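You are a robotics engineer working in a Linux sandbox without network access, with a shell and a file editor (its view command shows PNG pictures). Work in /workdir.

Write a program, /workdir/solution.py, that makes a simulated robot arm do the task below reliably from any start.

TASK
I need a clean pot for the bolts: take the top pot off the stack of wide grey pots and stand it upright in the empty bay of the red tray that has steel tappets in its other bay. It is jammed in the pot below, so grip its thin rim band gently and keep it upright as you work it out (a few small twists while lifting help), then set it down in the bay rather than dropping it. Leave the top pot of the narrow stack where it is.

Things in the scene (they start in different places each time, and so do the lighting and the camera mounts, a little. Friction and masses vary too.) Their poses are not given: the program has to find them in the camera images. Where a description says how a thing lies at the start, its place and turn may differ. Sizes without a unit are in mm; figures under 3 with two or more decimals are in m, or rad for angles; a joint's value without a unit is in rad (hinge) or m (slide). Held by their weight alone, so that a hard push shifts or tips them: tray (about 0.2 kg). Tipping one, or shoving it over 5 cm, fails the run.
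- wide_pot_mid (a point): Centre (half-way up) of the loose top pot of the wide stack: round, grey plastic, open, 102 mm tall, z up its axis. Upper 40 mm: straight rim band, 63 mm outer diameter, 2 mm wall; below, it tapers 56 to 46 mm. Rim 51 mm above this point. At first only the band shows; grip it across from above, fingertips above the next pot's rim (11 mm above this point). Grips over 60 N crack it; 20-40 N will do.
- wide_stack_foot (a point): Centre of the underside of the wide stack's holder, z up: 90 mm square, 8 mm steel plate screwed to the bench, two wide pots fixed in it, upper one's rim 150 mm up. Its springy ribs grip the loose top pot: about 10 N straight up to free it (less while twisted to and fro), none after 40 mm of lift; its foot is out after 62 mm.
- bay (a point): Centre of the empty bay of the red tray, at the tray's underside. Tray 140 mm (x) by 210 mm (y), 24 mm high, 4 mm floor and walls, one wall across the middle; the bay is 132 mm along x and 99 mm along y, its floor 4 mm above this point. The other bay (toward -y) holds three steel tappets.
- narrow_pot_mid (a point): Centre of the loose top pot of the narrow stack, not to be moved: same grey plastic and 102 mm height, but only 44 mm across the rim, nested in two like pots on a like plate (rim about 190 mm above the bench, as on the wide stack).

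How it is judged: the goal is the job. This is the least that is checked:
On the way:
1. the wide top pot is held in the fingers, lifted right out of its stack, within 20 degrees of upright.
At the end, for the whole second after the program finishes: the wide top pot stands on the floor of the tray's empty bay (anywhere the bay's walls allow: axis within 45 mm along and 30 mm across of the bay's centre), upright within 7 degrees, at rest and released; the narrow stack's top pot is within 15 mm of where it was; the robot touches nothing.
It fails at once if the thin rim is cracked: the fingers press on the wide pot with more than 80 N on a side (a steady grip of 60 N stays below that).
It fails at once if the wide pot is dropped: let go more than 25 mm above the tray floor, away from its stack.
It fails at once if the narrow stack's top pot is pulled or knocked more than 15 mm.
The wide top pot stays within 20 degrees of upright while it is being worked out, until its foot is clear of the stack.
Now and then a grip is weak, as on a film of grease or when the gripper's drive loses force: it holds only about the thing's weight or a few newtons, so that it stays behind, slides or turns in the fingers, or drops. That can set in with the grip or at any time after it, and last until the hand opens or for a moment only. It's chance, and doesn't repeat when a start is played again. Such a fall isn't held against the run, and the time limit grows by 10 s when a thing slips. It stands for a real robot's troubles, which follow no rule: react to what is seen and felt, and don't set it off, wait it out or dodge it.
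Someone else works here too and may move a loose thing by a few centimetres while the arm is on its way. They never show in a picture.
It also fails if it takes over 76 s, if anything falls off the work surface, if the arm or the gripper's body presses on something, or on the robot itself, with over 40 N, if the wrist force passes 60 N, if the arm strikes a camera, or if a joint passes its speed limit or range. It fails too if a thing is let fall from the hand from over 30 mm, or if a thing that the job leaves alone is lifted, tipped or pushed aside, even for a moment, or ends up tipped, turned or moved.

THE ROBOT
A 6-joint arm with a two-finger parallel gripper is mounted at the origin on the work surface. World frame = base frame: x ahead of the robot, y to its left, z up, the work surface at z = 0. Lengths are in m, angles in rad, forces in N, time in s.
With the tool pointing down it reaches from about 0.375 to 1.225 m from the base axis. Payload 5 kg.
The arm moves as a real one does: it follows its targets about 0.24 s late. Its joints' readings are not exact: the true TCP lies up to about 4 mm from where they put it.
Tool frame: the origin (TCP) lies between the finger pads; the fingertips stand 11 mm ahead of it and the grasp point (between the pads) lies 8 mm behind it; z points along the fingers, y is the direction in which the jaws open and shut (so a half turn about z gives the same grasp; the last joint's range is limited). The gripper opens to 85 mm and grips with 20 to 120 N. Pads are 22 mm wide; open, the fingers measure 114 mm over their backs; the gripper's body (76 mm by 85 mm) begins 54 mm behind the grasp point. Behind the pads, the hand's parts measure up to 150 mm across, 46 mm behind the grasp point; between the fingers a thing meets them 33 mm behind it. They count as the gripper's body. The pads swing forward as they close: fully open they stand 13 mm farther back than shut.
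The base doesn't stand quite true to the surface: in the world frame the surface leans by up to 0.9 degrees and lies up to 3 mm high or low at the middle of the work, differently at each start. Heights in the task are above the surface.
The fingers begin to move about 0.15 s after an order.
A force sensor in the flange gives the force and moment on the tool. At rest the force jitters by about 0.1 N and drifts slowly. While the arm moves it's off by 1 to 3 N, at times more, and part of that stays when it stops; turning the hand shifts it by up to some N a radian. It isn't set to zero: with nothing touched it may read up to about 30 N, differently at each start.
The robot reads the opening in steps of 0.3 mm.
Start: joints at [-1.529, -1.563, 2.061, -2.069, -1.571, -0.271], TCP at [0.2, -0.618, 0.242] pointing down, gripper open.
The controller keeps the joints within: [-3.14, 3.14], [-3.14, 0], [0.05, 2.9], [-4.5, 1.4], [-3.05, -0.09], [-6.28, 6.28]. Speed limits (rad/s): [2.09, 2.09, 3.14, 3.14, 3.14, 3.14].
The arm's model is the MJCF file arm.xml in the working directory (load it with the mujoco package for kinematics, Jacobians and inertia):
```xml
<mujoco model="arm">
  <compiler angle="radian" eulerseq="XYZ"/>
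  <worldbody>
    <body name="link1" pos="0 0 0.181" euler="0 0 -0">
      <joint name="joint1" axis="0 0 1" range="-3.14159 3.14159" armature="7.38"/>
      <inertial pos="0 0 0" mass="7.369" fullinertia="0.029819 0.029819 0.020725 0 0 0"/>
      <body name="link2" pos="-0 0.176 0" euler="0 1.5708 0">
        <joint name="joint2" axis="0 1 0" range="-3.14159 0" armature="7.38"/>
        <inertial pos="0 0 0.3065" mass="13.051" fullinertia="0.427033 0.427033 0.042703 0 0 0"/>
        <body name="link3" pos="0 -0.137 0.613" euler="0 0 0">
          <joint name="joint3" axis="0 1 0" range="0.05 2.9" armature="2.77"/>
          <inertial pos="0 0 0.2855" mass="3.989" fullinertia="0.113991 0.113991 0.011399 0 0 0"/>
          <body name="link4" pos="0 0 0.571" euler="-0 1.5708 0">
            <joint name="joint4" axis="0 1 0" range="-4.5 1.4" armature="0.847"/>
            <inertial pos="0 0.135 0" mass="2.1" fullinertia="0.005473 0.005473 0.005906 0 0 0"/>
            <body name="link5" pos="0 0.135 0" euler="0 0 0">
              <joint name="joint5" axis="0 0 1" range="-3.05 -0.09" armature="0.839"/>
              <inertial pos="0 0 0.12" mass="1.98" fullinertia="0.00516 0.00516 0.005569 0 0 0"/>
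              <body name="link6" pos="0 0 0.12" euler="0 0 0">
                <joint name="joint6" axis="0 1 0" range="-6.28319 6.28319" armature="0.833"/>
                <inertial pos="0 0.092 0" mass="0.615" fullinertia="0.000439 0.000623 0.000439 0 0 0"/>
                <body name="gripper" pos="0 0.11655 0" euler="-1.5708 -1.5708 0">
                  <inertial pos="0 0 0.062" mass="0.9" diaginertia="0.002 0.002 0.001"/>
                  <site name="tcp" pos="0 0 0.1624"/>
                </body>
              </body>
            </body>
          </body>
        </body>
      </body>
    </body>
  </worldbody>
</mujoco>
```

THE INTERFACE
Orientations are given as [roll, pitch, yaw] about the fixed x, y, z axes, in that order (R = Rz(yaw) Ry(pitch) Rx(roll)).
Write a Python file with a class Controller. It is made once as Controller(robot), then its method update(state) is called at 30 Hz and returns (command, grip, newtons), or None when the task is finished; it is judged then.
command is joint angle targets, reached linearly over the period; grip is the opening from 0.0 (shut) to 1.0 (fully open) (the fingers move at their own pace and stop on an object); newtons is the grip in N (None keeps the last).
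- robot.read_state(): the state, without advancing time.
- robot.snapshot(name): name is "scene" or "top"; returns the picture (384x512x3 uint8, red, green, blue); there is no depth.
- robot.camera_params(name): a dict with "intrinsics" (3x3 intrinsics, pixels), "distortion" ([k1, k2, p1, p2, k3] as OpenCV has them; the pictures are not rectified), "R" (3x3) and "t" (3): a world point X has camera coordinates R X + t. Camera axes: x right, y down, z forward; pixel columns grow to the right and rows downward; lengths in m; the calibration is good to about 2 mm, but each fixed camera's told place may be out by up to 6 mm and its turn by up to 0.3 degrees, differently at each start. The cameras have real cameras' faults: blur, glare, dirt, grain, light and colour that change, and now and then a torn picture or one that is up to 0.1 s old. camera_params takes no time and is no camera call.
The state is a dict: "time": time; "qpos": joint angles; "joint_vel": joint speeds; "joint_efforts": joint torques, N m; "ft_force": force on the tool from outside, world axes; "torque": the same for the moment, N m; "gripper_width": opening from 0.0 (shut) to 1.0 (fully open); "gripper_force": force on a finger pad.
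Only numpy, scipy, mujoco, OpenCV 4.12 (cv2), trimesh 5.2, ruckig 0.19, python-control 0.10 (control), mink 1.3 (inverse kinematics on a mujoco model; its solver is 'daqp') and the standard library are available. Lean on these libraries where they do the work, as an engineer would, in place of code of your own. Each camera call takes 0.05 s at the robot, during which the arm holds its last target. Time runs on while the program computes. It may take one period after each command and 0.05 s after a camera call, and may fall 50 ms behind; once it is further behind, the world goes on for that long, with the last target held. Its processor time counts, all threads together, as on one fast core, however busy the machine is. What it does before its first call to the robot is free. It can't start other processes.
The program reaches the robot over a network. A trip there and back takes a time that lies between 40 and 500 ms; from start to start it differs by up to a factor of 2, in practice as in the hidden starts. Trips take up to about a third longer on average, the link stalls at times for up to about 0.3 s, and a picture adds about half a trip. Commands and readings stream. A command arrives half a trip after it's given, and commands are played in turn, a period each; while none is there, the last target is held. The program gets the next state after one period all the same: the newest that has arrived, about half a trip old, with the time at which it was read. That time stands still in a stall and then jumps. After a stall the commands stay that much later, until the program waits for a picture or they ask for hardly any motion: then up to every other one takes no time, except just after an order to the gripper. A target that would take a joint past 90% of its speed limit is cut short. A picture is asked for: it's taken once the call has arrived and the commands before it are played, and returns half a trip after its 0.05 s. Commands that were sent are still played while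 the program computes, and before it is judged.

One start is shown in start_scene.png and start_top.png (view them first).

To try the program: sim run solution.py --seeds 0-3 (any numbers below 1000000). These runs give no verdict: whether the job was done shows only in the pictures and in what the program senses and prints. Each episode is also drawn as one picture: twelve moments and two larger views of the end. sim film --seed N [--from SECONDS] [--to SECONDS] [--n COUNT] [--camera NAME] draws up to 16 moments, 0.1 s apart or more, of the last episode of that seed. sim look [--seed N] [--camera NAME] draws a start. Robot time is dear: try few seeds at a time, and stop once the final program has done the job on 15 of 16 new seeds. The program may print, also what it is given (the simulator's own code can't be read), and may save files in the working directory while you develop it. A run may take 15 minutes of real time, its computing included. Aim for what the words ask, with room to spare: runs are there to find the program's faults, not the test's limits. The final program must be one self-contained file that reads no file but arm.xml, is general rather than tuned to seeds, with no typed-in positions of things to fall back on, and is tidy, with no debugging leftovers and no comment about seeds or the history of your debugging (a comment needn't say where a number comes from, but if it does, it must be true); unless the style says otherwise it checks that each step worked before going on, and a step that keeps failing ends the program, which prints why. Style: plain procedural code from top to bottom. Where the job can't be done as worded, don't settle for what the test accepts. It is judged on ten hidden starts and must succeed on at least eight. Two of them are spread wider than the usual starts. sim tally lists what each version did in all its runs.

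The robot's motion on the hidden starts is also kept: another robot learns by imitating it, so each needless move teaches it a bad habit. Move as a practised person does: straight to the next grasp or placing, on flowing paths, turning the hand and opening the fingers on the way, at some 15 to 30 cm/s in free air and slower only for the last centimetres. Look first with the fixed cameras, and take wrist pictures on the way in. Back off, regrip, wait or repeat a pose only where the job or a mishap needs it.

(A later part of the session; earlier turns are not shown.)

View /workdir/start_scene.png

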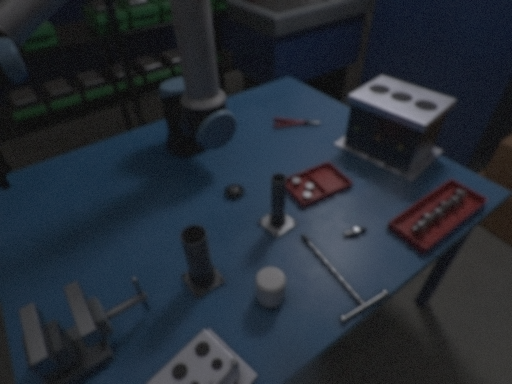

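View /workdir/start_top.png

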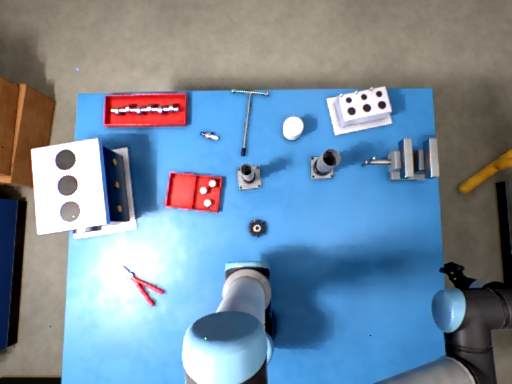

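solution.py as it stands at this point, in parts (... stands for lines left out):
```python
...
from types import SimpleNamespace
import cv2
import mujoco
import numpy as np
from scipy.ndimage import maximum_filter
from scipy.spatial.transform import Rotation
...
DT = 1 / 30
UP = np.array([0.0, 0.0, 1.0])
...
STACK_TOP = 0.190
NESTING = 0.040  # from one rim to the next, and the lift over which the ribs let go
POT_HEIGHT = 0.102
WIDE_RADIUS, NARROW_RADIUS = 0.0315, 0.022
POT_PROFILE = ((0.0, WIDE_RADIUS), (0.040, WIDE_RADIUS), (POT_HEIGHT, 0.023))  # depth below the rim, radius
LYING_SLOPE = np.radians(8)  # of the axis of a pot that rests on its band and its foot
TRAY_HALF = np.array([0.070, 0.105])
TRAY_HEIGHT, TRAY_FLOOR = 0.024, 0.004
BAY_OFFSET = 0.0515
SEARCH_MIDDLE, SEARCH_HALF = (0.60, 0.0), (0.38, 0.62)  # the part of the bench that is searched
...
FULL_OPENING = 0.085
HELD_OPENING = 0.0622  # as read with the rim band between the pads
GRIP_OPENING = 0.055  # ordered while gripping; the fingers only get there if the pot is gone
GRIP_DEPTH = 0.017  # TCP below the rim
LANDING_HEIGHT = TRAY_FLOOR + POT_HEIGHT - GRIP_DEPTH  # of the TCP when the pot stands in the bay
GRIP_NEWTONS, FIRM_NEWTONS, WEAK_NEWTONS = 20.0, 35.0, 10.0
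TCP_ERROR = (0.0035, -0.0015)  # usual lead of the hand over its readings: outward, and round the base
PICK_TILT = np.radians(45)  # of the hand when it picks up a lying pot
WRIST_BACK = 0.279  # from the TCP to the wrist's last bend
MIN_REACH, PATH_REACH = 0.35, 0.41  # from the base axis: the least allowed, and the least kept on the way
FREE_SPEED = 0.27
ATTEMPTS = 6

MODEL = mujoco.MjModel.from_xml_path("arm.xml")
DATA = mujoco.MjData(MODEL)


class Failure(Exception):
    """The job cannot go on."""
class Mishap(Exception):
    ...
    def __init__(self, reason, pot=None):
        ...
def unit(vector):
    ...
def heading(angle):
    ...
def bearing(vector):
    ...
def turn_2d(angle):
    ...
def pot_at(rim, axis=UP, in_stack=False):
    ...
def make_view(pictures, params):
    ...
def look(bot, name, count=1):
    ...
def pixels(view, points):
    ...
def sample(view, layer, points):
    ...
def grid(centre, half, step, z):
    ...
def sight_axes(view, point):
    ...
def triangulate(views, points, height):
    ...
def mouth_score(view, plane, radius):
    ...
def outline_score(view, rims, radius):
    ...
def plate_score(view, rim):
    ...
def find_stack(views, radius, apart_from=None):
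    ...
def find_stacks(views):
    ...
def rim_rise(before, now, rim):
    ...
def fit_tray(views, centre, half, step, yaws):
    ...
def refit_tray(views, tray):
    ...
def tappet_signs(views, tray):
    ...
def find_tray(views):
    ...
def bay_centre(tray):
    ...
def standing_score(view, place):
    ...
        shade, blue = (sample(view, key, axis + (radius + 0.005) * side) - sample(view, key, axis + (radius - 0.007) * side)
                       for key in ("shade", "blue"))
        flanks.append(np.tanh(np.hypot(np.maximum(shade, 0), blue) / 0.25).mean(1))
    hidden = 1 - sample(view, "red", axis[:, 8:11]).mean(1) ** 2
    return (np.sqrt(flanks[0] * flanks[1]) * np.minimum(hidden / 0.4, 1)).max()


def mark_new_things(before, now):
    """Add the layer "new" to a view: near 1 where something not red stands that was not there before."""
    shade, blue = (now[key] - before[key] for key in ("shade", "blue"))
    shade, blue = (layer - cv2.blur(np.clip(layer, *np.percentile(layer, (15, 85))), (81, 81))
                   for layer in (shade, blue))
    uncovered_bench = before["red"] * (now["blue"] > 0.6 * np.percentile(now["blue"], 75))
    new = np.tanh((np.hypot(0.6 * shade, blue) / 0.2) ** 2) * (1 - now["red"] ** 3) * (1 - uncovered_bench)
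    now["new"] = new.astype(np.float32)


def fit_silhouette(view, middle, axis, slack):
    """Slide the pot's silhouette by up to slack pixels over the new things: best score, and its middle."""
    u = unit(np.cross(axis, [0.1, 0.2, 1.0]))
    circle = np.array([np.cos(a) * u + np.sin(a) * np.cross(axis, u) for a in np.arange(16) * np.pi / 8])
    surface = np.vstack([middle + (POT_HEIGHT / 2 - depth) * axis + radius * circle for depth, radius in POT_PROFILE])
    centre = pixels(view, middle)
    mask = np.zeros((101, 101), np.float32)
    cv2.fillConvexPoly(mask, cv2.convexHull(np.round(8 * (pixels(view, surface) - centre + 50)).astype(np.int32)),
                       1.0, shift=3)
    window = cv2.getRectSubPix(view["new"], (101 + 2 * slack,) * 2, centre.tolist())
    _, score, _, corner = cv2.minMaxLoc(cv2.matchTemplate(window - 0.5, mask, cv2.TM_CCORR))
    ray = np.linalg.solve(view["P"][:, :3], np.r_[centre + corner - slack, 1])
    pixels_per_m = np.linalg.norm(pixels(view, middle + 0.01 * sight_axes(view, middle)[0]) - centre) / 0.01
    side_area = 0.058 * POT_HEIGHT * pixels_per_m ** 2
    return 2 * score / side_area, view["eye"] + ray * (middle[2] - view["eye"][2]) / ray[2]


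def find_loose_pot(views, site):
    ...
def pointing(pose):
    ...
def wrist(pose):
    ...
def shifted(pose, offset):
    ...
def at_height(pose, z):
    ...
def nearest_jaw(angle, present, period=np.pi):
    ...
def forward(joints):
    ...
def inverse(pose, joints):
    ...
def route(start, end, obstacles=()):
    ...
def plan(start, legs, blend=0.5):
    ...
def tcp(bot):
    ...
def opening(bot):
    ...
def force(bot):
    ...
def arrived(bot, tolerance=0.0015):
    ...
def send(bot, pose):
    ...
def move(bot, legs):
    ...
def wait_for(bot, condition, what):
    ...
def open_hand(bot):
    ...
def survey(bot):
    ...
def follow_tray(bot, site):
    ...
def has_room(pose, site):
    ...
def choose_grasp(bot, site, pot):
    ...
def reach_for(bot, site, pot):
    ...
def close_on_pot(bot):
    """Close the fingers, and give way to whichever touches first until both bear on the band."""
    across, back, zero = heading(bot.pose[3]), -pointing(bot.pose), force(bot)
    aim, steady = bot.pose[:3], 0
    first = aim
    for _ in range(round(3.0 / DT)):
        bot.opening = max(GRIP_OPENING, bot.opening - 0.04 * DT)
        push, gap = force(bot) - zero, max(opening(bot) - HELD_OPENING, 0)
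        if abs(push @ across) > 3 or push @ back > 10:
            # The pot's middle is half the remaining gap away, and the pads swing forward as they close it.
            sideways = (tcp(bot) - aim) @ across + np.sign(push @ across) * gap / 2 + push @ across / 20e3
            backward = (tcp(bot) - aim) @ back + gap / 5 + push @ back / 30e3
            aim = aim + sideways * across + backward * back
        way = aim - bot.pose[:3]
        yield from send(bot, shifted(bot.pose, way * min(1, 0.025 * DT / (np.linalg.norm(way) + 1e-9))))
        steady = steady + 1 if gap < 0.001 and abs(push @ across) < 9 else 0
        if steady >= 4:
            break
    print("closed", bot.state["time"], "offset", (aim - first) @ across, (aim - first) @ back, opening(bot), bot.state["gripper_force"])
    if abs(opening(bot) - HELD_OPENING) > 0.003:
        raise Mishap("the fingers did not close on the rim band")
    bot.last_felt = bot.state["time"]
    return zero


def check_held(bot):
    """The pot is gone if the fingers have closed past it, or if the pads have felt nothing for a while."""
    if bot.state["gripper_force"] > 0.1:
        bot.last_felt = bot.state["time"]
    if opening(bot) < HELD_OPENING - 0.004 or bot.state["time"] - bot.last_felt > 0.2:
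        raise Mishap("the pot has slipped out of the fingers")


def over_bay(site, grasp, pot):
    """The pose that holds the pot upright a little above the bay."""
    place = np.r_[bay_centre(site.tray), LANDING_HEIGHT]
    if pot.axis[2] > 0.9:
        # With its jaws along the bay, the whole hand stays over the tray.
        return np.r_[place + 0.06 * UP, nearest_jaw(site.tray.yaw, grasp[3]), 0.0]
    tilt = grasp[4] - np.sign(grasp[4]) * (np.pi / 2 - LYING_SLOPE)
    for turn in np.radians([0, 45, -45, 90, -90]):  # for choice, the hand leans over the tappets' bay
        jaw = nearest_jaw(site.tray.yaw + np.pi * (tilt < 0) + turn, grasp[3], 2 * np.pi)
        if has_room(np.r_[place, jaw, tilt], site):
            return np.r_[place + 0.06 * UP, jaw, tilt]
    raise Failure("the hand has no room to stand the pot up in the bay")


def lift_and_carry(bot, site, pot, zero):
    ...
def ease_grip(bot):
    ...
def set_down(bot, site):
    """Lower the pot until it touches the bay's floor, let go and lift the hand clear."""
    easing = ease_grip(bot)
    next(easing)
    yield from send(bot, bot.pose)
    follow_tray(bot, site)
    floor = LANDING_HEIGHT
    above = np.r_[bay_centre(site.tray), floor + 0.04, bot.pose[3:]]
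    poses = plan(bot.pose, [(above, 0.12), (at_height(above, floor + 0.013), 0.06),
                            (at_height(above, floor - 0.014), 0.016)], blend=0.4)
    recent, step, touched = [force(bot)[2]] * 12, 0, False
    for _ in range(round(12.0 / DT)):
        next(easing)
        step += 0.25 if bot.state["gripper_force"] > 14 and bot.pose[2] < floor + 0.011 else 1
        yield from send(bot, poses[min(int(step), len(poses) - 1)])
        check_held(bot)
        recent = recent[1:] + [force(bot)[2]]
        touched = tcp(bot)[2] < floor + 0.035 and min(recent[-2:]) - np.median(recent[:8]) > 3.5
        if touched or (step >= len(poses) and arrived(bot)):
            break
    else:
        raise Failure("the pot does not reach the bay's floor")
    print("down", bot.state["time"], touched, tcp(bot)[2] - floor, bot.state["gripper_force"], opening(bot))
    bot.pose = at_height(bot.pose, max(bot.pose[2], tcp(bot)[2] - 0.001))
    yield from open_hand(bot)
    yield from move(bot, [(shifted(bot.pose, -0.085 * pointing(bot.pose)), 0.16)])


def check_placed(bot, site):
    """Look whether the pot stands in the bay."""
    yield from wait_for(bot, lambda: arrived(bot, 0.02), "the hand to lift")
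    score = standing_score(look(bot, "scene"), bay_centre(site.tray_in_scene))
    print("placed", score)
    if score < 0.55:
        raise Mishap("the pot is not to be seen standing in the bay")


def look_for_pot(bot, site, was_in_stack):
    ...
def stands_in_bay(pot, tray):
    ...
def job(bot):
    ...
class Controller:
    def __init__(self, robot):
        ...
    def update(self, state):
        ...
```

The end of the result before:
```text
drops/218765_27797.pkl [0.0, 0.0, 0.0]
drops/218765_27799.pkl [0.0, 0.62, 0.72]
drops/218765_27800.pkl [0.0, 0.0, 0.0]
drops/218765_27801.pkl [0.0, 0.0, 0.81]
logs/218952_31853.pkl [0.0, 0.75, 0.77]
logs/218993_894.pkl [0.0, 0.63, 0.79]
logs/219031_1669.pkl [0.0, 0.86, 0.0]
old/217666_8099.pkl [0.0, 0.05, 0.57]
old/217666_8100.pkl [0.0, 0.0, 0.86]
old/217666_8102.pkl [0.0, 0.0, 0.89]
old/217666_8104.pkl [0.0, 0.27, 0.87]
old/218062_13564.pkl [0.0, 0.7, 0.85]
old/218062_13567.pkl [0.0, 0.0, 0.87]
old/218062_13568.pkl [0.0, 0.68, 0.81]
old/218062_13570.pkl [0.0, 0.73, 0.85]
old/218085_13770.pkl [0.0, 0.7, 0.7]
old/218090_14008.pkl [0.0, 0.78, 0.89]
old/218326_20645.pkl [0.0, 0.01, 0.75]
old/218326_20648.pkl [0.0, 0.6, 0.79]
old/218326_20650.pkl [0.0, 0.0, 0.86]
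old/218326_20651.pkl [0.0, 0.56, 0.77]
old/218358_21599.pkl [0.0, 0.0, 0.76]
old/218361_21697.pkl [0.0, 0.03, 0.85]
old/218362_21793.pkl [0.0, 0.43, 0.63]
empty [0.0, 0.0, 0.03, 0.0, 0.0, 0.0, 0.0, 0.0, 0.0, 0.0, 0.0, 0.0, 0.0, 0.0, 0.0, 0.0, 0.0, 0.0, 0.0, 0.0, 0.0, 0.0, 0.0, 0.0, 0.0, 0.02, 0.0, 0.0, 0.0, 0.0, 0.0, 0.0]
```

```bash
cd /workdir; mv logs/* old; python - <<'E'
import re
s=open('solution.py').read()
def rep(a,b):
    global s
    assert s.count(a)==1,a
    s=s.replace(a,b)
s=re.sub(r'\n *print\("(survey|tray now|closed|carried|down|placed|loose|rise)".*','',s)
rep("    first = aim\n","")
rep('''    score = standing_score(look(bot, "scene"), bay_centre(site.tray_in_scene))
    if score < 0.55:''','''    if standing_score(look(bot, "scene"), bay_centre(site.tray_in_scene)) < 0.3:''')
rep('''    if bot.state["gripper_force"] > 0.1:
        bot.last_felt = bot.state["time"]
    if opening(bot) < HELD_OPENING - 0.004 or bot.state["time"] - bot.last_felt > 0.2:''','''    bot.empty_readings = set() if bot.state["gripper_force"] > 0.05 else bot.empty_readings | {bot.state["time"]}
    if opening(bot) < HELD_OPENING - 0.004 or len(bot.empty_readings) >= 5:''')
rep('''    bot.last_felt = bot.state["time"]
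    return zero''','''    bot.empty_readings = set()
    return zero''')
rep("gap < 0.001 and","gap < 0.0013 and")
rep('''until both bear on the band."""''','''until both bear on the band.

    Returns what the force sensor read before anything was touched.
    """''')
rep("    recent, step, touched = [force(bot)[2]] * 12, 0, False","    recent, step = [force(bot)[2]] * 12, 0")
rep('''        step += 0.25 if''','''        # While the grip is still firm, the last millimetres are taken at a creep.
        step += 0.25 if''')
rep("# for choice, the hand leans over","# first choice: the hand leans over")
open('solution.py','w').write(s)
E
for t in "bay 20" "bay 8" "drop 9"; do set -- $t; f=dev/f_$1.py; [ $1 = drop ] && f=dev/drop.py; cat solution.py dev/tail.py $f > dev/run_$1.py; echo == $1; sim run dev/run_$1.py --seeds $2 | cut -c1-230; done; sed -n '/^# -* the steps/,$p' solution.py; awk 'length>120' solution.py
```

```text
== bay
seed 20: ran (20.76 s, 0.48 s of it while the program computed)
  peaks (forces smoothed over 0.04 s; joint_speed as a share of its limit): {'wrist_N': 41.27, 'joint_speed': 0.42}
  printed:
    /workdir/logs/219132_2481.pkl
    At 11.3 s: the pot has slipped out of the fingers.
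    Stopped: the pot has fallen where the hand has no room to pick it up.
seed 20 drawn, picture: /workdir/pics/film_63_20.png
1 run
== bay
seed 8: ran (18.61 s, 0.51 s of it while the program computed)
  peaks (forces smoothed over 0.04 s; joint_speed as a share of its limit): {'wrist_N': 28.83, 'joint_speed': 0.54}
  printed:
    /workdir/logs/219170_3392.pkl
    At 10.1 s: the pot has slipped out of the fingers.
    Stopped: the pot has fallen where the hand has no room to pick it up.
seed 8 drawn, picture: /workdir/pics/film_64_8.png
1 run
== drop
seed 9: stopped at 76.00 s: out of time (76.0 s, 1.18 s of it while the program computed)
  peaks (forces smoothed over 0.04 s; joint_speed as a share of its limit): {'wrist_N': 14.42, 'joint_speed': 0.4}
  printed:
    /workdir/logs/219207_4350.pkl
    At 10.3 s: the pot has slipped out of the fingers.
    At 23.0 s: the fingers did not close on the rim band.
    At 36.8 s: the fingers did not close on the rim band.
    At 50.6 s: the fingers did not close on the rim band.
    At 63.7 s: the fingers did not close on the rim band.
seed 9 drawn, picture: /workdir/pics/film_65_9.png
1 run
# ---------------------------------------------------------------- the steps

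def survey(bot):
    """Find both stacks and the tray, looking again if anything is unclear."""
    for count, demand in ((1, 1.0), (2, 0.6), (3, 0.5)):
        views = [look(bot, "top", count), look(bot, "scene", count)]
        (wide, narrow), tray = find_stacks(views), find_tray(views)
        if (min(wide.score, narrow.score) > 0.22 * demand and wide.score + narrow.score > 0.7 * demand
                and tray.score > 0.6 * demand):
            return SimpleNamespace(views=views, viewing_pose=bot.pose, wide=wide, narrow=narrow,
                                   tray=tray, tray_in_scene=refit_tray(views[1:], tray))
    raise Failure("the cameras do not show both stacks and the tray")


def follow_tray(bot, site):
    """Look whether the tray has been moved; if a second look agrees, note where it is now."""
    old = site.tray_in_scene
    for count in (1, 2):
        new = refit_tray([look(bot, "scene", count)], old)
        if new.score > 0.5 * old.score and np.linalg.norm(new.centre - old.centre) < 0.008:
            return
    if new.score < 0.3 * old.score:
        raise Failure("the tray is no longer to be seen")
    site.tray.centre = site.tray.centre + new.centre - old.centre
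    site.tray.yaw += new.yaw - old.yaw
    site.tray_in_scene = new


def has_room(pose, site):
    """Whether the hand can come down to a pose without nearing the stacks or the robot's own base."""
    if min(np.linalg.norm(pose[:2]), np.linalg.norm((wrist(pose) - 0.082 * pointing(pose))[:2])) < MIN_REACH:
        return False
    across, back = heading(pose[3]), -pointing(pose)
    balls = [(0.01 * back + side * 0.042 * across, 0.016) for side in (-1, 1)]
    balls += [(0.055 * back + side * 0.05 * across, 0.026) for side in (-1, 1)]
    balls += [(0.1 * back, 0.045), (0.19 * back, 0.05), (WRIST_BACK * back, 0.07)]
    for top, width in ((site.narrow.rim, NARROW_RADIUS), (site.wide.rim - NESTING * UP, WIDE_RADIUS)):
        for offset, radius in balls:
            for centre in (pose[:3] + offset - top, pose[:3] + offset - top + 0.082 * back):
                if np.hypot(max(np.linalg.norm(centre[:2]) - width, 0), max(centre[2], 0)) < radius + 0.008:
                    return False
    return True


def choose_grasp(bot, site, pot):
    """The pose that grips the pot across its rim band."""
    point = pot.rim - GRIP_DEPTH * pot.axis
    # The cameras fix a pot best across the scene camera's line of sight, so the jaws close that way if they can.
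    jaw = nearest_jaw(bearing(pot.rim - site.views[1]["eye"]) + np.pi / 2, bot.pose[3] + 0.3)
    if pot.in_stack:
        return np.r_[point, jaw, 0.0]
    if pot.axis[2] > 0.9:
        grasps = [np.r_[point, jaw + turn, 0.0] for turn in (0, 0.8, -0.8, 1.57)]
    else:
        # The hand leans back over the mouth, so that it has less to lean the other way to stand the pot up.
        jaw = nearest_jaw(bearing(pot.axis) + np.pi / 2, bot.pose[3])
        sign = -np.sign(np.cross(UP, heading(jaw)) @ pot.axis)
        grasps = [np.r_[point + 0.003 * pot.axis, jaw, sign * tilt] for tilt in (PICK_TILT, 0.65 * PICK_TILT)]
    for grasp in grasps:
        if has_room(grasp, site):
            return grasp
    raise Failure("the pot has fallen where the hand has no room to pick it up")


def reach_for(bot, site, pot):
    """Bring the open fingers around the rim band, backing off if one of them comes down on something."""
    grasp = choose_grasp(bot, site, pot)
    back = -pointing(grasp)
    legs = [(grasp, 0.04)]
    if np.linalg.norm(grasp[:3] - bot.pose[:3]) > 0.04:
        legs.insert(0, (shifted(grasp, (0.029 if pot.axis[2] > 0.9 else 0.045) * back), 0.12))
    if np.linalg.norm(grasp[:2] - bot.pose[:2]) > 0.02:
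        entry = shifted(grasp, 0.082 * back)
        over = at_height(entry, max(entry[2], STACK_TOP + 0.055))
        legs = route(bot.pose, over, [(site.narrow.rim, 0.11, STACK_TOP + 0.055)]) + [(entry, 0.2)] + legs
    poses = plan(bot.pose, legs)
    zero, torque_zero = force(bot), np.array(bot.state["torque"])
    for step in range(len(poses) + round(3.0 / DT)):
        yield from send(bot, poses[min(step, len(poses) - 1)])
        if np.linalg.norm(tcp(bot) - grasp[:3]) > 0.05:
            zero, torque_zero = force(bot), np.array(bot.state["torque"])
        elif (force(bot) - zero) @ back > 8:
            across = heading(grasp[3])
            side = np.sign((bot.state["torque"] - torque_zero) @ np.cross(across, back))
            yield from send(bot, np.r_[tcp(bot), grasp[3:]])
            yield from move(bot, [(shifted(grasp, 0.045 * back), 0.1)])
            yield from wait_for(bot, lambda: arrived(bot), "the hand to back off")
            raise Mishap("a finger came down on the pot", pot_at(pot.rim + 0.009 * side * across, pot.axis, pot.in_stack))
        if step >= len(poses) and arrived(bot, 0.004):
            return
    raise Failure("the hand does not reach the pot")


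def close_on_pot(bot):
    """Close the fingers, and give way to whichever touches first until both bear on the band.

    Returns what the force sensor read before anything was touched.
    """
    across, back, zero = heading(bot.pose[3]), -pointing(bot.pose), force(bot)
    aim, steady = bot.pose[:3], 0
    for _ in range(round(3.0 / DT)):
        bot.opening = max(GRIP_OPENING, bot.opening - 0.04 * DT)
        push, gap = force(bot) - zero, max(opening(bot) - HELD_OPENING, 0)
        if abs(push @ across) > 3 or push @ back > 10:
            # The pot's middle is half the remaining gap away, and the pads swing forward as they close it.
            sideways = (tcp(bot) - aim) @ across + np.sign(push @ across) * gap / 2 + push @ across / 20e3
            backward = (tcp(bot) - aim) @ back + gap / 5 + push @ back / 30e3
            aim = aim + sideways * across + backward * back
        way = aim - bot.pose[:3]
        yield from send(bot, shifted(bot.pose, way * min(1, 0.025 * DT / (np.linalg.norm(way) + 1e-9))))
        steady = steady + 1 if gap < 0.0013 and abs(push @ across) < 9 else 0
        if steady >= 4:
            break
    if abs(opening(bot) - HELD_OPENING) > 0.003:
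        raise Mishap("the fingers did not close on the rim band")
    bot.empty_readings = set()
    return zero


def check_held(bot):
    """The pot is gone if the fingers have closed past it, or if the pads have felt nothing for a while."""
    bot.empty_readings = set() if bot.state["gripper_force"] > 0.05 else bot.empty_readings | {bot.state["time"]}
    if opening(bot) < HELD_OPENING - 0.004 or len(bot.empty_readings) >= 5:
        raise Mishap("the pot has slipped out of the fingers")


def over_bay(site, grasp, pot):
    """The pose that holds the pot upright a little above the bay."""
    place = np.r_[bay_centre(site.tray), LANDING_HEIGHT]
    if pot.axis[2] > 0.9:
        # With its jaws along the bay, the whole hand stays over the tray.
        return np.r_[place + 0.06 * UP, nearest_jaw(site.tray.yaw, grasp[3]), 0.0]
    tilt = grasp[4] - np.sign(grasp[4]) * (np.pi / 2 - LYING_SLOPE)
    for turn in np.radians([0, 45, -45, 90, -90]):  # first choice: the hand leans over the tappets' bay
        jaw = nearest_jaw(site.tray.yaw + np.pi * (tilt < 0) + turn, grasp[3], 2 * np.pi)
        if has_room(np.r_[place, jaw, tilt], site):
            return np.r_[place + 0.06 * UP, jaw, tilt]
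    raise Failure("the hand has no room to stand the pot up in the bay")


def lift_and_carry(bot, site, pot, zero):
    """Work the pot out of its stack, if it is in it, and bring it over the bay in the same movement."""
    start, hover = bot.pose, over_bay(site, bot.pose, pot)
    risen = pot.rim[2] - site.wide.rim[2] if pot.in_stack else np.inf
    jam = max(NESTING - risen, 0.002)
    hang = POT_HEIGHT - GRIP_DEPTH + 0.04  # with room for a pot that has slid down in the fingers
    clear = at_height(start, STACK_TOP - NESTING + hang)
    obstacles = [(site.wide.rim, 0.08, clear[2]), (site.narrow.rim, 0.11, STACK_TOP + hang)]
    poses = plan(start, [(shifted(start, jam * UP), 0.025), (clear, 0.15)]
                 + route(clear, at_height(hover, 0.21), obstacles) + [(hover, 0.18)])
    n = round(jam / 0.025 / DT) + 6
    phase = np.linspace(0, np.pi, n)
    poses[:n, 3] += 0.13 * np.sin(2 * round(n / 27) * phase) * np.sqrt(np.abs(np.sin(phase)))

    z, slid, weak, in_stack = tcp(bot)[2], 0.0, 0, pot.in_stack
    for pose in poses:
        yield from send(bot, pose)
        check_held(bot)
        weak = weak + 1 if bot.state["gripper_force"] < WEAK_NEWTONS else 0
        in_stack = in_stack and risen + pose[2] - start[2] < NESTING + 0.015
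        if in_stack:
            # The ribs pull back on a pot that comes along, the less the higher it is.
            lift, z = tcp(bot)[2] - z, tcp(bot)[2]
            pull, hold = (zero - force(bot))[2], 1 - (risen + z - start[2]) / NESTING
            slid += lift if hold > 0.45 and pull < 6 * hold else 0
            if weak >= 3 or slid > 0.009:
                raise Mishap("the grip is too weak to pull the pot out")
            if pull > 35:
                raise Mishap("the fingers have caught the pot below", pot_at(np.r_[start[:2], pot.rim[2] + 0.008], in_stack=True))
        elif weak >= 3:
            bot.newtons = FIRM_NEWTONS


def ease_grip(bot):
    """Back the fingers off by fractions of a millimetre to a light hold; to be advanced once a period.

    The arm is stiff and the link is slow, so the pot has to yield in the fingers as it lands.
    """
    while bot.state["gripper_force"] < WEAK_NEWTONS:
        yield
    eased_from = level = bot.state["gripper_force"]
    bot.opening = opening(bot) + (level - 7) * 1.8e-5
    since = bot.state["time"]
    while True:
        yield
        pressure, time = bot.state["gripper_force"], bot.state["time"]
        if abs(pressure - level) > 0.5:
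            level, since = pressure, time
        # The next step waits for the last one to show, or to have clearly done nothing.
        if pressure > 8.5 and time - since > (0.09 if pressure < eased_from - 1 else 3.0):
            bot.opening += min(pressure - 6, 14) * 3e-5
            eased_from, since = pressure, time


def set_down(bot, site):
    """Lower the pot until it touches the bay's floor, let go and lift the hand clear."""
    easing = ease_grip(bot)
    next(easing)
    yield from send(bot, bot.pose)
    follow_tray(bot, site)
    floor = LANDING_HEIGHT
    above = np.r_[bay_centre(site.tray), floor + 0.04, bot.pose[3:]]
    poses = plan(bot.pose, [(above, 0.12), (at_height(above, floor + 0.013), 0.06),
                            (at_height(above, floor - 0.014), 0.016)], blend=0.4)
    recent, step = [force(bot)[2]] * 12, 0
    for _ in range(round(12.0 / DT)):
        next(easing)
        # While the grip is still firm, the last millimetres are taken at a creep.
        step += 0.25 if bot.state["gripper_force"] > 14 and bot.pose[2] < floor + 0.011 else 1
        yield from send(bot, poses[min(int(step), len(poses) - 1)])
        check_held(bot)
        recent = recent[1:] + [force(bot)[2]]
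        touched = tcp(bot)[2] < floor + 0.035 and min(recent[-2:]) - np.median(recent[:8]) > 3.5
        if touched or (step >= len(poses) and arrived(bot)):
            break
    else:
        raise Failure("the pot does not reach the bay's floor")
    bot.pose = at_height(bot.pose, max(bot.pose[2], tcp(bot)[2] - 0.001))
    yield from open_hand(bot)
    yield from move(bot, [(shifted(bot.pose, -0.085 * pointing(bot.pose)), 0.16)])


def check_placed(bot, site):
    """Look whether the pot stands in the bay."""
    yield from wait_for(bot, lambda: arrived(bot, 0.02), "the hand to lift")
    if standing_score(look(bot, "scene"), bay_centre(site.tray_in_scene)) < 0.3:
        raise Mishap("the pot is not to be seen standing in the bay")


def look_for_pot(bot, site, was_in_stack):
    """Find the pot after a mishap: in the stack if the hand is still there, or else on the bench."""
    at_stack = was_in_stack and np.linalg.norm(bot.pose[:2] - site.wide.rim[:2]) < 0.02
    if not at_stack:
        yield from move(bot, [(at_height(bot.pose, max(bot.pose[2], 0.28)), 0.2)])
    if was_in_stack:
        rise = rim_rise(site.views[1], look(bot, "scene"), site.wide.rim_in_scene)
        if rise > -NESTING / 2:
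            return pot_at(site.wide.rim + max(rise, 0) * UP, in_stack=True)
    up = at_height(bot.pose, max(bot.pose[2], 0.28))
    yield from move(bot, [(up, 0.2)] + route(up, site.viewing_pose, [(site.narrow.rim, 0.11, 0.28)]))
    yield from wait_for(bot, lambda: arrived(bot, 0.01), "the arm to clear the view")
    follow_tray(bot, site)
    return find_loose_pot([look(bot, "top", 2), look(bot, "scene", 2)], site)


def stands_in_bay(pot, tray):
    offset = (pot.rim[:2] - bay_centre(tray)) @ turn_2d(tray.yaw)
    return not pot.in_stack and pot.axis[2] > 0.9 and (np.abs(offset) < [0.043, 0.027]).all()


def job(bot):
    site = survey(bot)
    pot = pot_at(site.wide.rim, in_stack=True)
    for _ in range(ATTEMPTS):
        try:
            yield from reach_for(bot, site, pot)
            zero = yield from close_on_pot(bot)
            if pot.in_stack:
                site.wide.rim = np.r_[bot.pose[:2], site.wide.rim[2]]  # touch places it better than the cameras
            yield from lift_and_carry(bot, site, pot, zero)
            yield from set_down(bot, site)
            yield from check_placed(bot, site)
            break
        except Mishap as mishap:
            print(f"At {bot.state['time']:.1f} s: {mishap}.")
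            yield from open_hand(bot)
            pot = mishap.pot or (yield from look_for_pot(bot, site, pot.in_stack))
            if stands_in_bay(pot, site.tray):
                break
    else:
        raise Failure(f"{ATTEMPTS} attempts have failed")
    print("Done: the pot stands in the bay.")


class Controller:
    def __init__(self, robot):
        self.bot = SimpleNamespace(robot=robot, state=None, opening=FULL_OPENING, newtons=GRIP_NEWTONS)
        self.steps = job(self.bot)

    def update(self, state):
        bot = self.bot
        if bot.state is None:
            bot.joints = np.array(state["qpos"])
            position, rotation = forward(bot.joints)
            bot.pose = np.r_[position, bearing(rotation[:, 1]), 0.0]
        bot.state = state
        try:
            return next(self.steps, None)
        except Failure as failure:
            print(f"Stopped: {failure}.")
            return None
        shade, blue = (sample(view, key, axis + (radius + 0.005) * side) - sample(view, key, axis + (radius - 0.007) * side)
            raise Mishap("a finger came down on the pot", pot_at(pot.rim + 0.009 * side * across, pot.axis, pot.in_stack))
                raise Mishap("the fingers have caught the pot below", pot_at(np.r_[start[:2], pot.rim[2] + 0.008], in_stack=True))
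```

View /workdir/pics/film_65_9.png

```bash
cd /workdir; cat > dev/v10.py <<'E'
import sys,pickle,glob,numpy as np,cv2
sys.path.insert(0,'.')
import solution as S
from types import SimpleNamespace as N
rows=[]
for f in sorted(glob.glob('drops/*.pkl')+glob.glob('logs/*.pkl')):
    L=pickle.load(open(f,'rb')); P=L['pics']
    V=[S.make_view([[p[2] for p in P if p[0]==n and p[4]==0][-1]],L[n+'_p']) for n in ('top','scene')]
    k=[i for i,p in enumerate(P) if p[0]=='top' and p[4]>0]
    if not k: continue
    k=k[0]; W=[S.make_view([P[k][2],P[k+1][2]],L['top_p']),S.make_view([P[k+2][2],P[k+3][2]],L['scene_p'])]
    w,n=S.find_stacks(V); pot=S.find_loose_pot(W,N(views=V,wide=w)); print(f,pot)
    row=[]
    for v,im in zip(W,(P[k][2],P[k+2][2])):
        c=S.pixels(v,pot.rim-0.05*pot.axis); im=cv2.getRectSubPix(im,(70,70),c.tolist()).astype('f4')
        for t in (np.clip(im*110/im.mean(),0,255),np.dstack([cv2.getRectSubPix(v['new'],(70,70),c.tolist())*255]*3)):
            t=cv2.resize(t.astype('u1'),None,fx=3.5,fy=3.5,interpolation=cv2.INTER_CUBIC)
            for p,col in((pot.rim,(0,255,0)),(pot.rim-.102*pot.axis,(255,0,0))): cv2.circle(t,((S.pixels(v,p)-c+35)*3.5).astype(int).tolist(),3,col,-1)
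            row.append(t)
    rows.append(np.hstack(row))
rows+=[0*rows[0]]*(len(rows)%2)
cv2.imwrite('pics/a.png',np.vstack([np.hstack(rows[i:i+2]) for i in range(0,len(rows),2)])[:,:,::-1])
E
python dev/v10.py
```

View /workdir/pics/a.png

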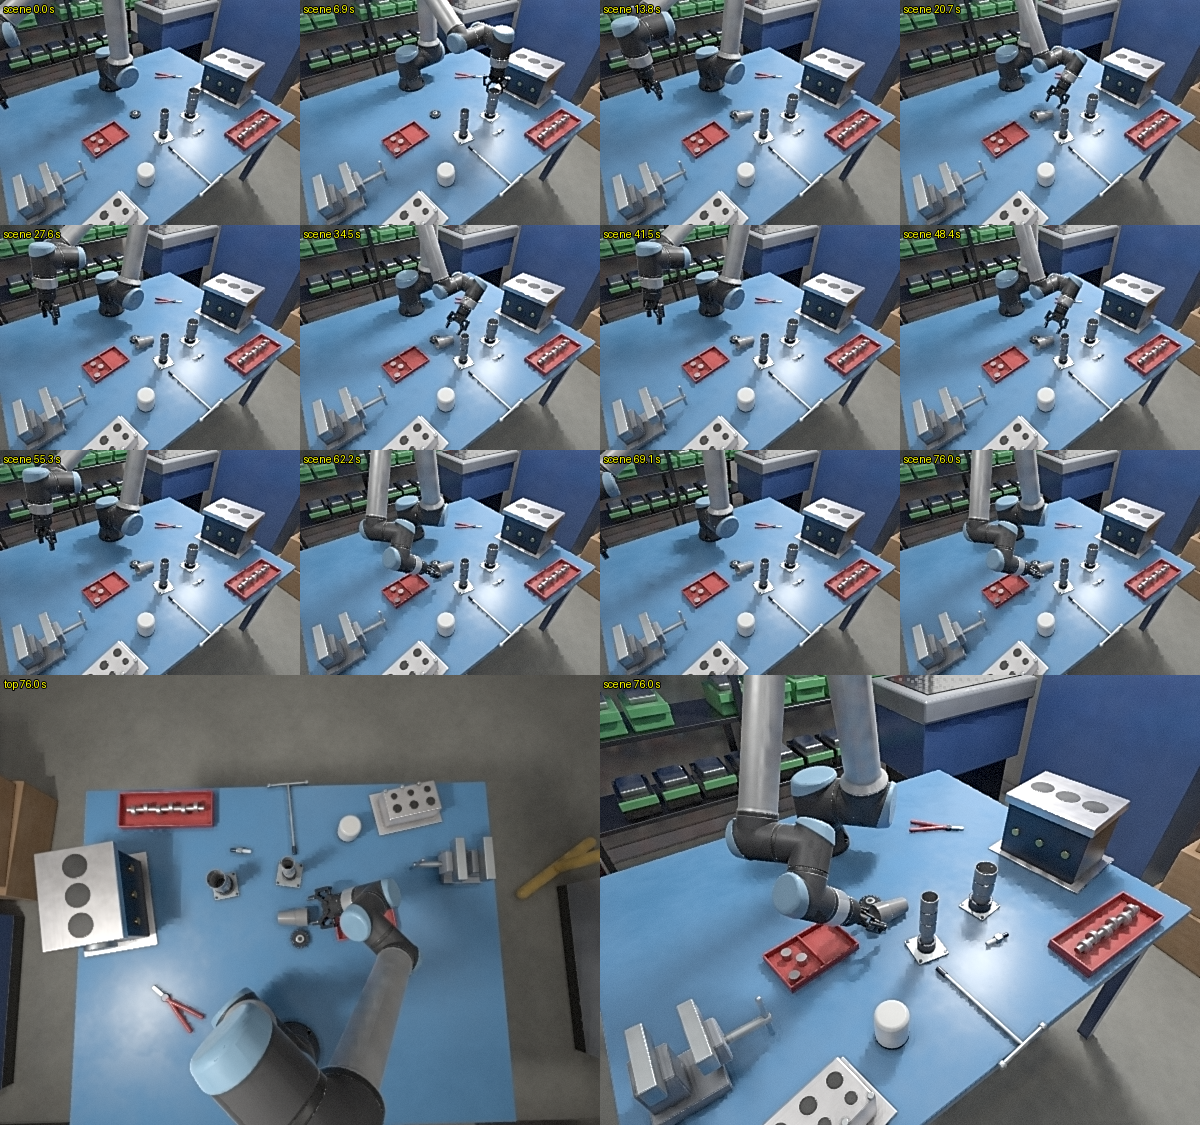

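```text
drops/218765_27797.pkl namespace(rim=array([ 0.31450082, -0.14222978,  0.03703146]), axis=array([-9.90268069e-01,  1.21272862e-16,  1.39173101e-01]), in_stack=False)
drops/218765_27799.pkl namespace(rim=array([0.59543494, 0.2496034 , 0.03616722]), axis=array([0.9565255 , 0.25630024, 0.1391731 ]), in_stack=False)
drops/218765_27800.pkl namespace(rim=array([0.268146  , 0.03056404, 0.03639335]), axis=array([-0.9148884 , -0.37895918,  0.1391731 ]), in_stack=False)
drops/218765_27801.pkl namespace(rim=array([0.50465879, 0.181627  , 0.03368939]), axis=array([0.37895918, 0.9148884 , 0.1391731 ]), in_stack=False)
logs/219132_2481.pkl namespace(rim=array([0.30442377, 0.07377968, 0.03709957]), axis=array([-0.98179619,  0.12925592,  0.1391731 ]), in_stack=False)
logs/219170_3392.pkl namespace(rim=array([0.53471875, 0.17286344, 0.03573793]), axis=array([-0.12925592,  0.98179619,  0.1391731 ]), in_stack=False)
logs/219207_4350.pkl namespace(rim=array([0.44726247, 0.00808071, 0.03746019]), axis=array([-0.12925592,  0.98179619,  0.1391731 ]), in_stack=False)
```

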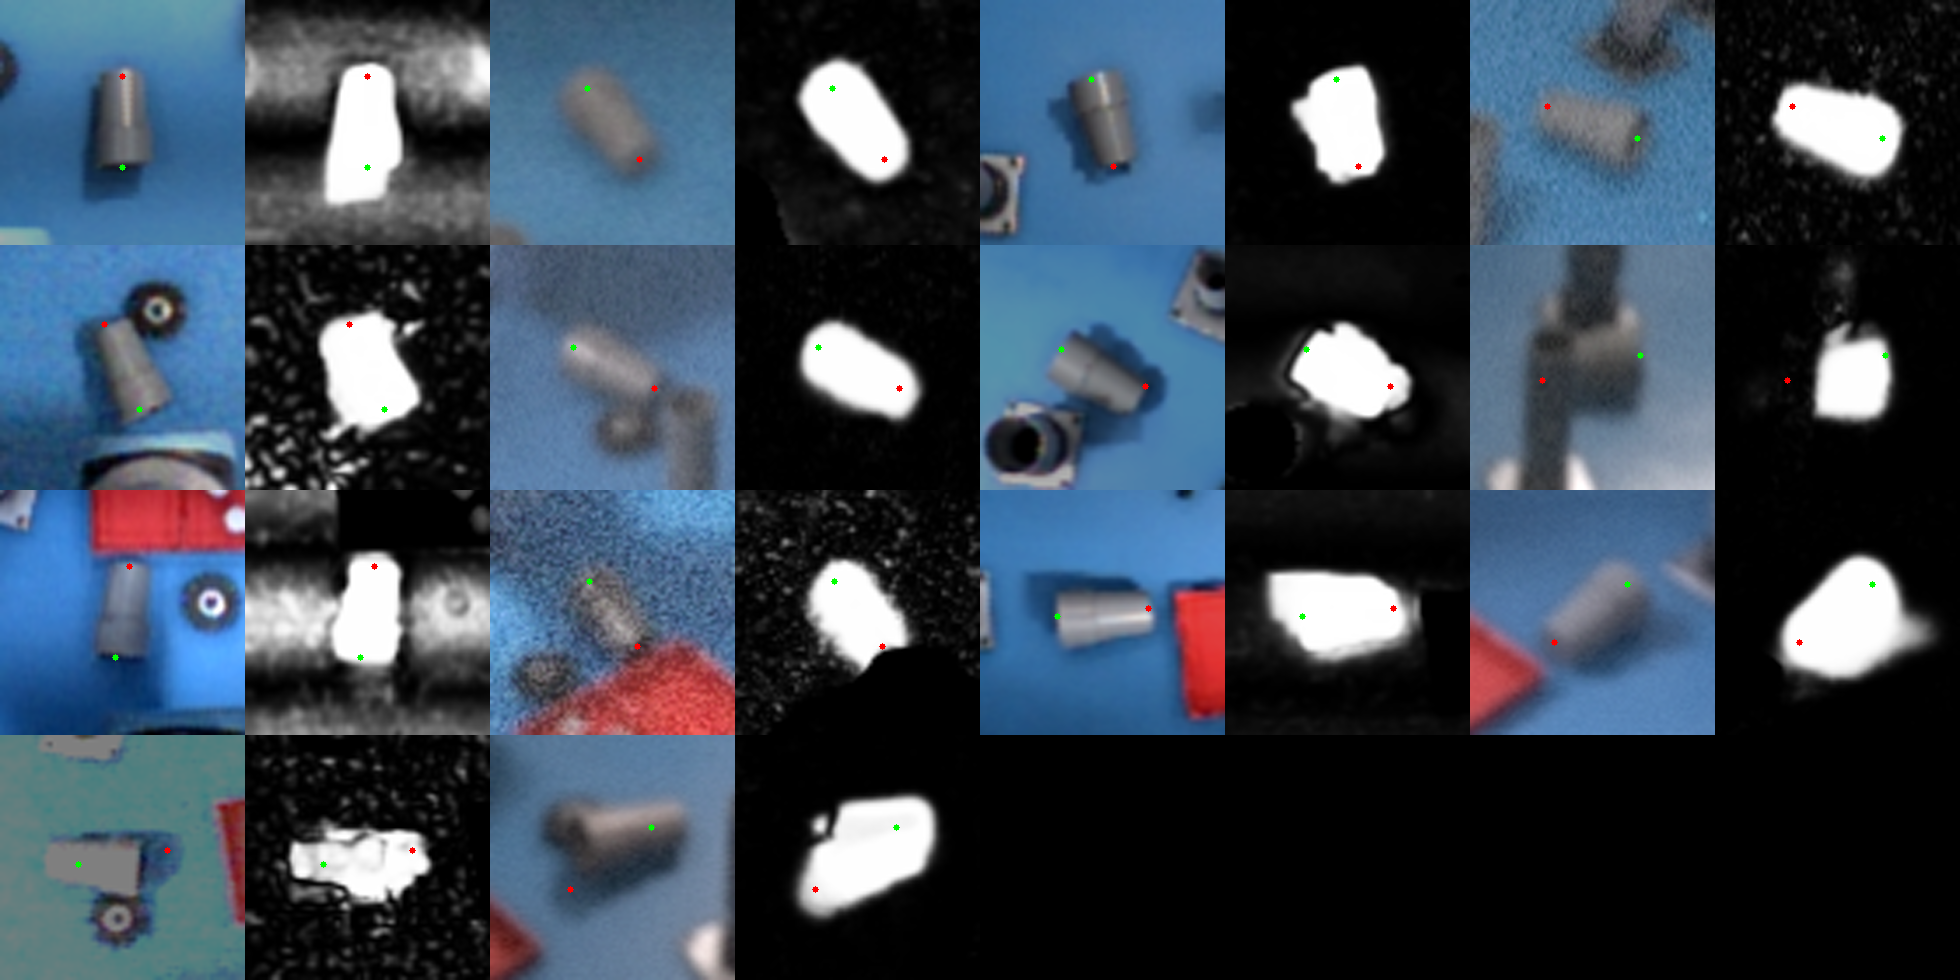

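```bash
cd /workdir; python - <<'E'
s=open('solution.py').read()
def rep(a,b):
    global s
    assert s.count(a)==1,a
    s=s.replace(a,b)
a=s.index("def mark_new_things");b=s.index("def fit_silhouette")
s=s[:a]+'''def mark_new_things(before, now):
    """Add the layer "new" to a view: near 1 where something grey is that was not there before."""
    shade, blue = (now[key] - before[key] for key in ("shade", "blue"))
    shade, blue = (layer - cv2.blur(np.clip(layer, *np.percentile(layer, (15, 85))), (81, 81))
                   for layer in (shade, blue))
    # On the bench it takes the blue away, which a shadow does not; in glare it can only darken.
    on_bench = np.clip(-blue / np.maximum(0.8 * before["blue"], 0.15), 0, 1)
    in_glare = np.clip(-shade / 0.4, 0, 1) * (np.abs(before["blue"]) < 0.1)
    on_tray = before["red"] * (now["blue"] < 0.5 * np.percentile(now["blue"], 75))
    now["new"] = (np.maximum.reduce([on_bench, in_glare, on_tray]) * (1 - now["red"] ** 3)).astype(np.float32)


'''+s[b:]
rep('''        shade, blue = (sample(view, key, axis + (radius + 0.005) * side) - sample(view, key, axis + (radius - 0.007) * side)
                       for key in ("shade", "blue"))
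''','''        outer, inner = axis + (radius + 0.005) * side, axis + (radius - 0.007) * side
        shade, blue = (sample(view, key, outer) - sample(view, key, inner) for key in ("shade", "blue"))
''')
rep('''            raise Mishap("a finger came down on the pot", pot_at(pot.rim + 0.009 * side * across, pot.axis, pot.in_stack))''',
'''            aside = pot_at(pot.rim + 0.009 * side * across, pot.axis, pot.in_stack)
            raise Mishap("a finger came down on the pot", aside)''')
rep('''                raise Mishap("the fingers have caught the pot below", pot_at(np.r_[start[:2], pot.rim[2] + 0.008], in_stack=True))''',
'''                higher = pot_at(np.r_[start[:2], pot.rim[2] + 0.008], in_stack=True)
                raise Mishap("the fingers have caught the pot below", higher)''')
rep('''            if stands_in_bay(pot, site.tray):
                break
''','''            if stands_in_bay(pot, site.tray):
                break
            if bot.state["time"] > LAST_RETRY:
                raise Failure("no time is left for another attempt")
''')
rep("ATTEMPTS = 6\n","ATTEMPTS, LAST_RETRY = 6, 58.0\n")
rep('''    """Find the pot after a mishap: in the stack if the hand is still there, or else on the bench."""''','''    """Find the pot after a mishap: in the stack, or else on the bench, with the arm out of the way."""''')
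rep('''    n = round(jam / 0.025 / DT) + 6
''','''    # Twist to and fro for as long as the ribs grip.
    n = round(jam / 0.025 / DT) + 6
''')
rep('''            bot.newtons = FIRM_NEWTONS
''','''            bot.newtons = FIRM_NEWTONS  # with nothing under the pot, all that can be done is to squeeze harder
''')
rep('''    yield from send(bot, bot.pose)
    follow_tray(bot, site)
    floor''','''    yield from send(bot, bot.pose)  # the fingers ease while the picture is taken
    follow_tray(bot, site)
    floor''')
rep("0.082 * pointing(pose))[:2]","APPROACH * pointing(pose))[:2]");rep("top + 0.082 * back","top + APPROACH * back");rep("shifted(grasp, 0.082 * back)","shifted(grasp, APPROACH * back)")
rep("WRIST_BACK = ","APPROACH = 0.082  # straight run-in to a grasp\nWRIST_BACK = ")
open('solution.py','w').write(s)
E
python dev/v10.py | cut -c1-150; awk 'length>120' solution.py
```

View /workdir/pics/a.png

```text
drops/218765_27797.pkl namespace(rim=array([ 0.31731924, -0.14318583,  0.03764952]), axis=array([-9.90268069e-01,  1.21272862e-16,  1.39173101e-01]), 
drops/218765_27799.pkl namespace(rim=array([0.59800481, 0.24606395, 0.03725197]), axis=array([0.9565255 , 0.25630024, 0.1391731 ]), in_stack=False)
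drops/218765_27800.pkl namespace(rim=array([0.26762157, 0.03200941, 0.03648108]), axis=array([-0.9565255 , -0.25630024,  0.1391731 ]), in_stack=False)
drops/218765_27801.pkl namespace(rim=array([0.50317585, 0.18520424, 0.0365799 ]), axis=array([0.49513403, 0.8575973 , 0.1391731 ]), in_stack=False)
logs/219132_2481.pkl namespace(rim=array([0.30732513, 0.07310597, 0.03742457]), axis=array([-0.98179619,  0.12925592,  0.1391731 ]), in_stack=False)
logs/219170_3392.pkl namespace(rim=array([0.53315089, 0.17278383, 0.0364394 ]), axis=array([-0.12925592,  0.98179619,  0.1391731 ]), in_stack=False)
logs/219207_4350.pkl namespace(rim=array([ 0.43611175, -0.05919814,  0.03845352]), axis=array([-0.12925592, -0.98179619,  0.1391731 ]), in_stack=False
```

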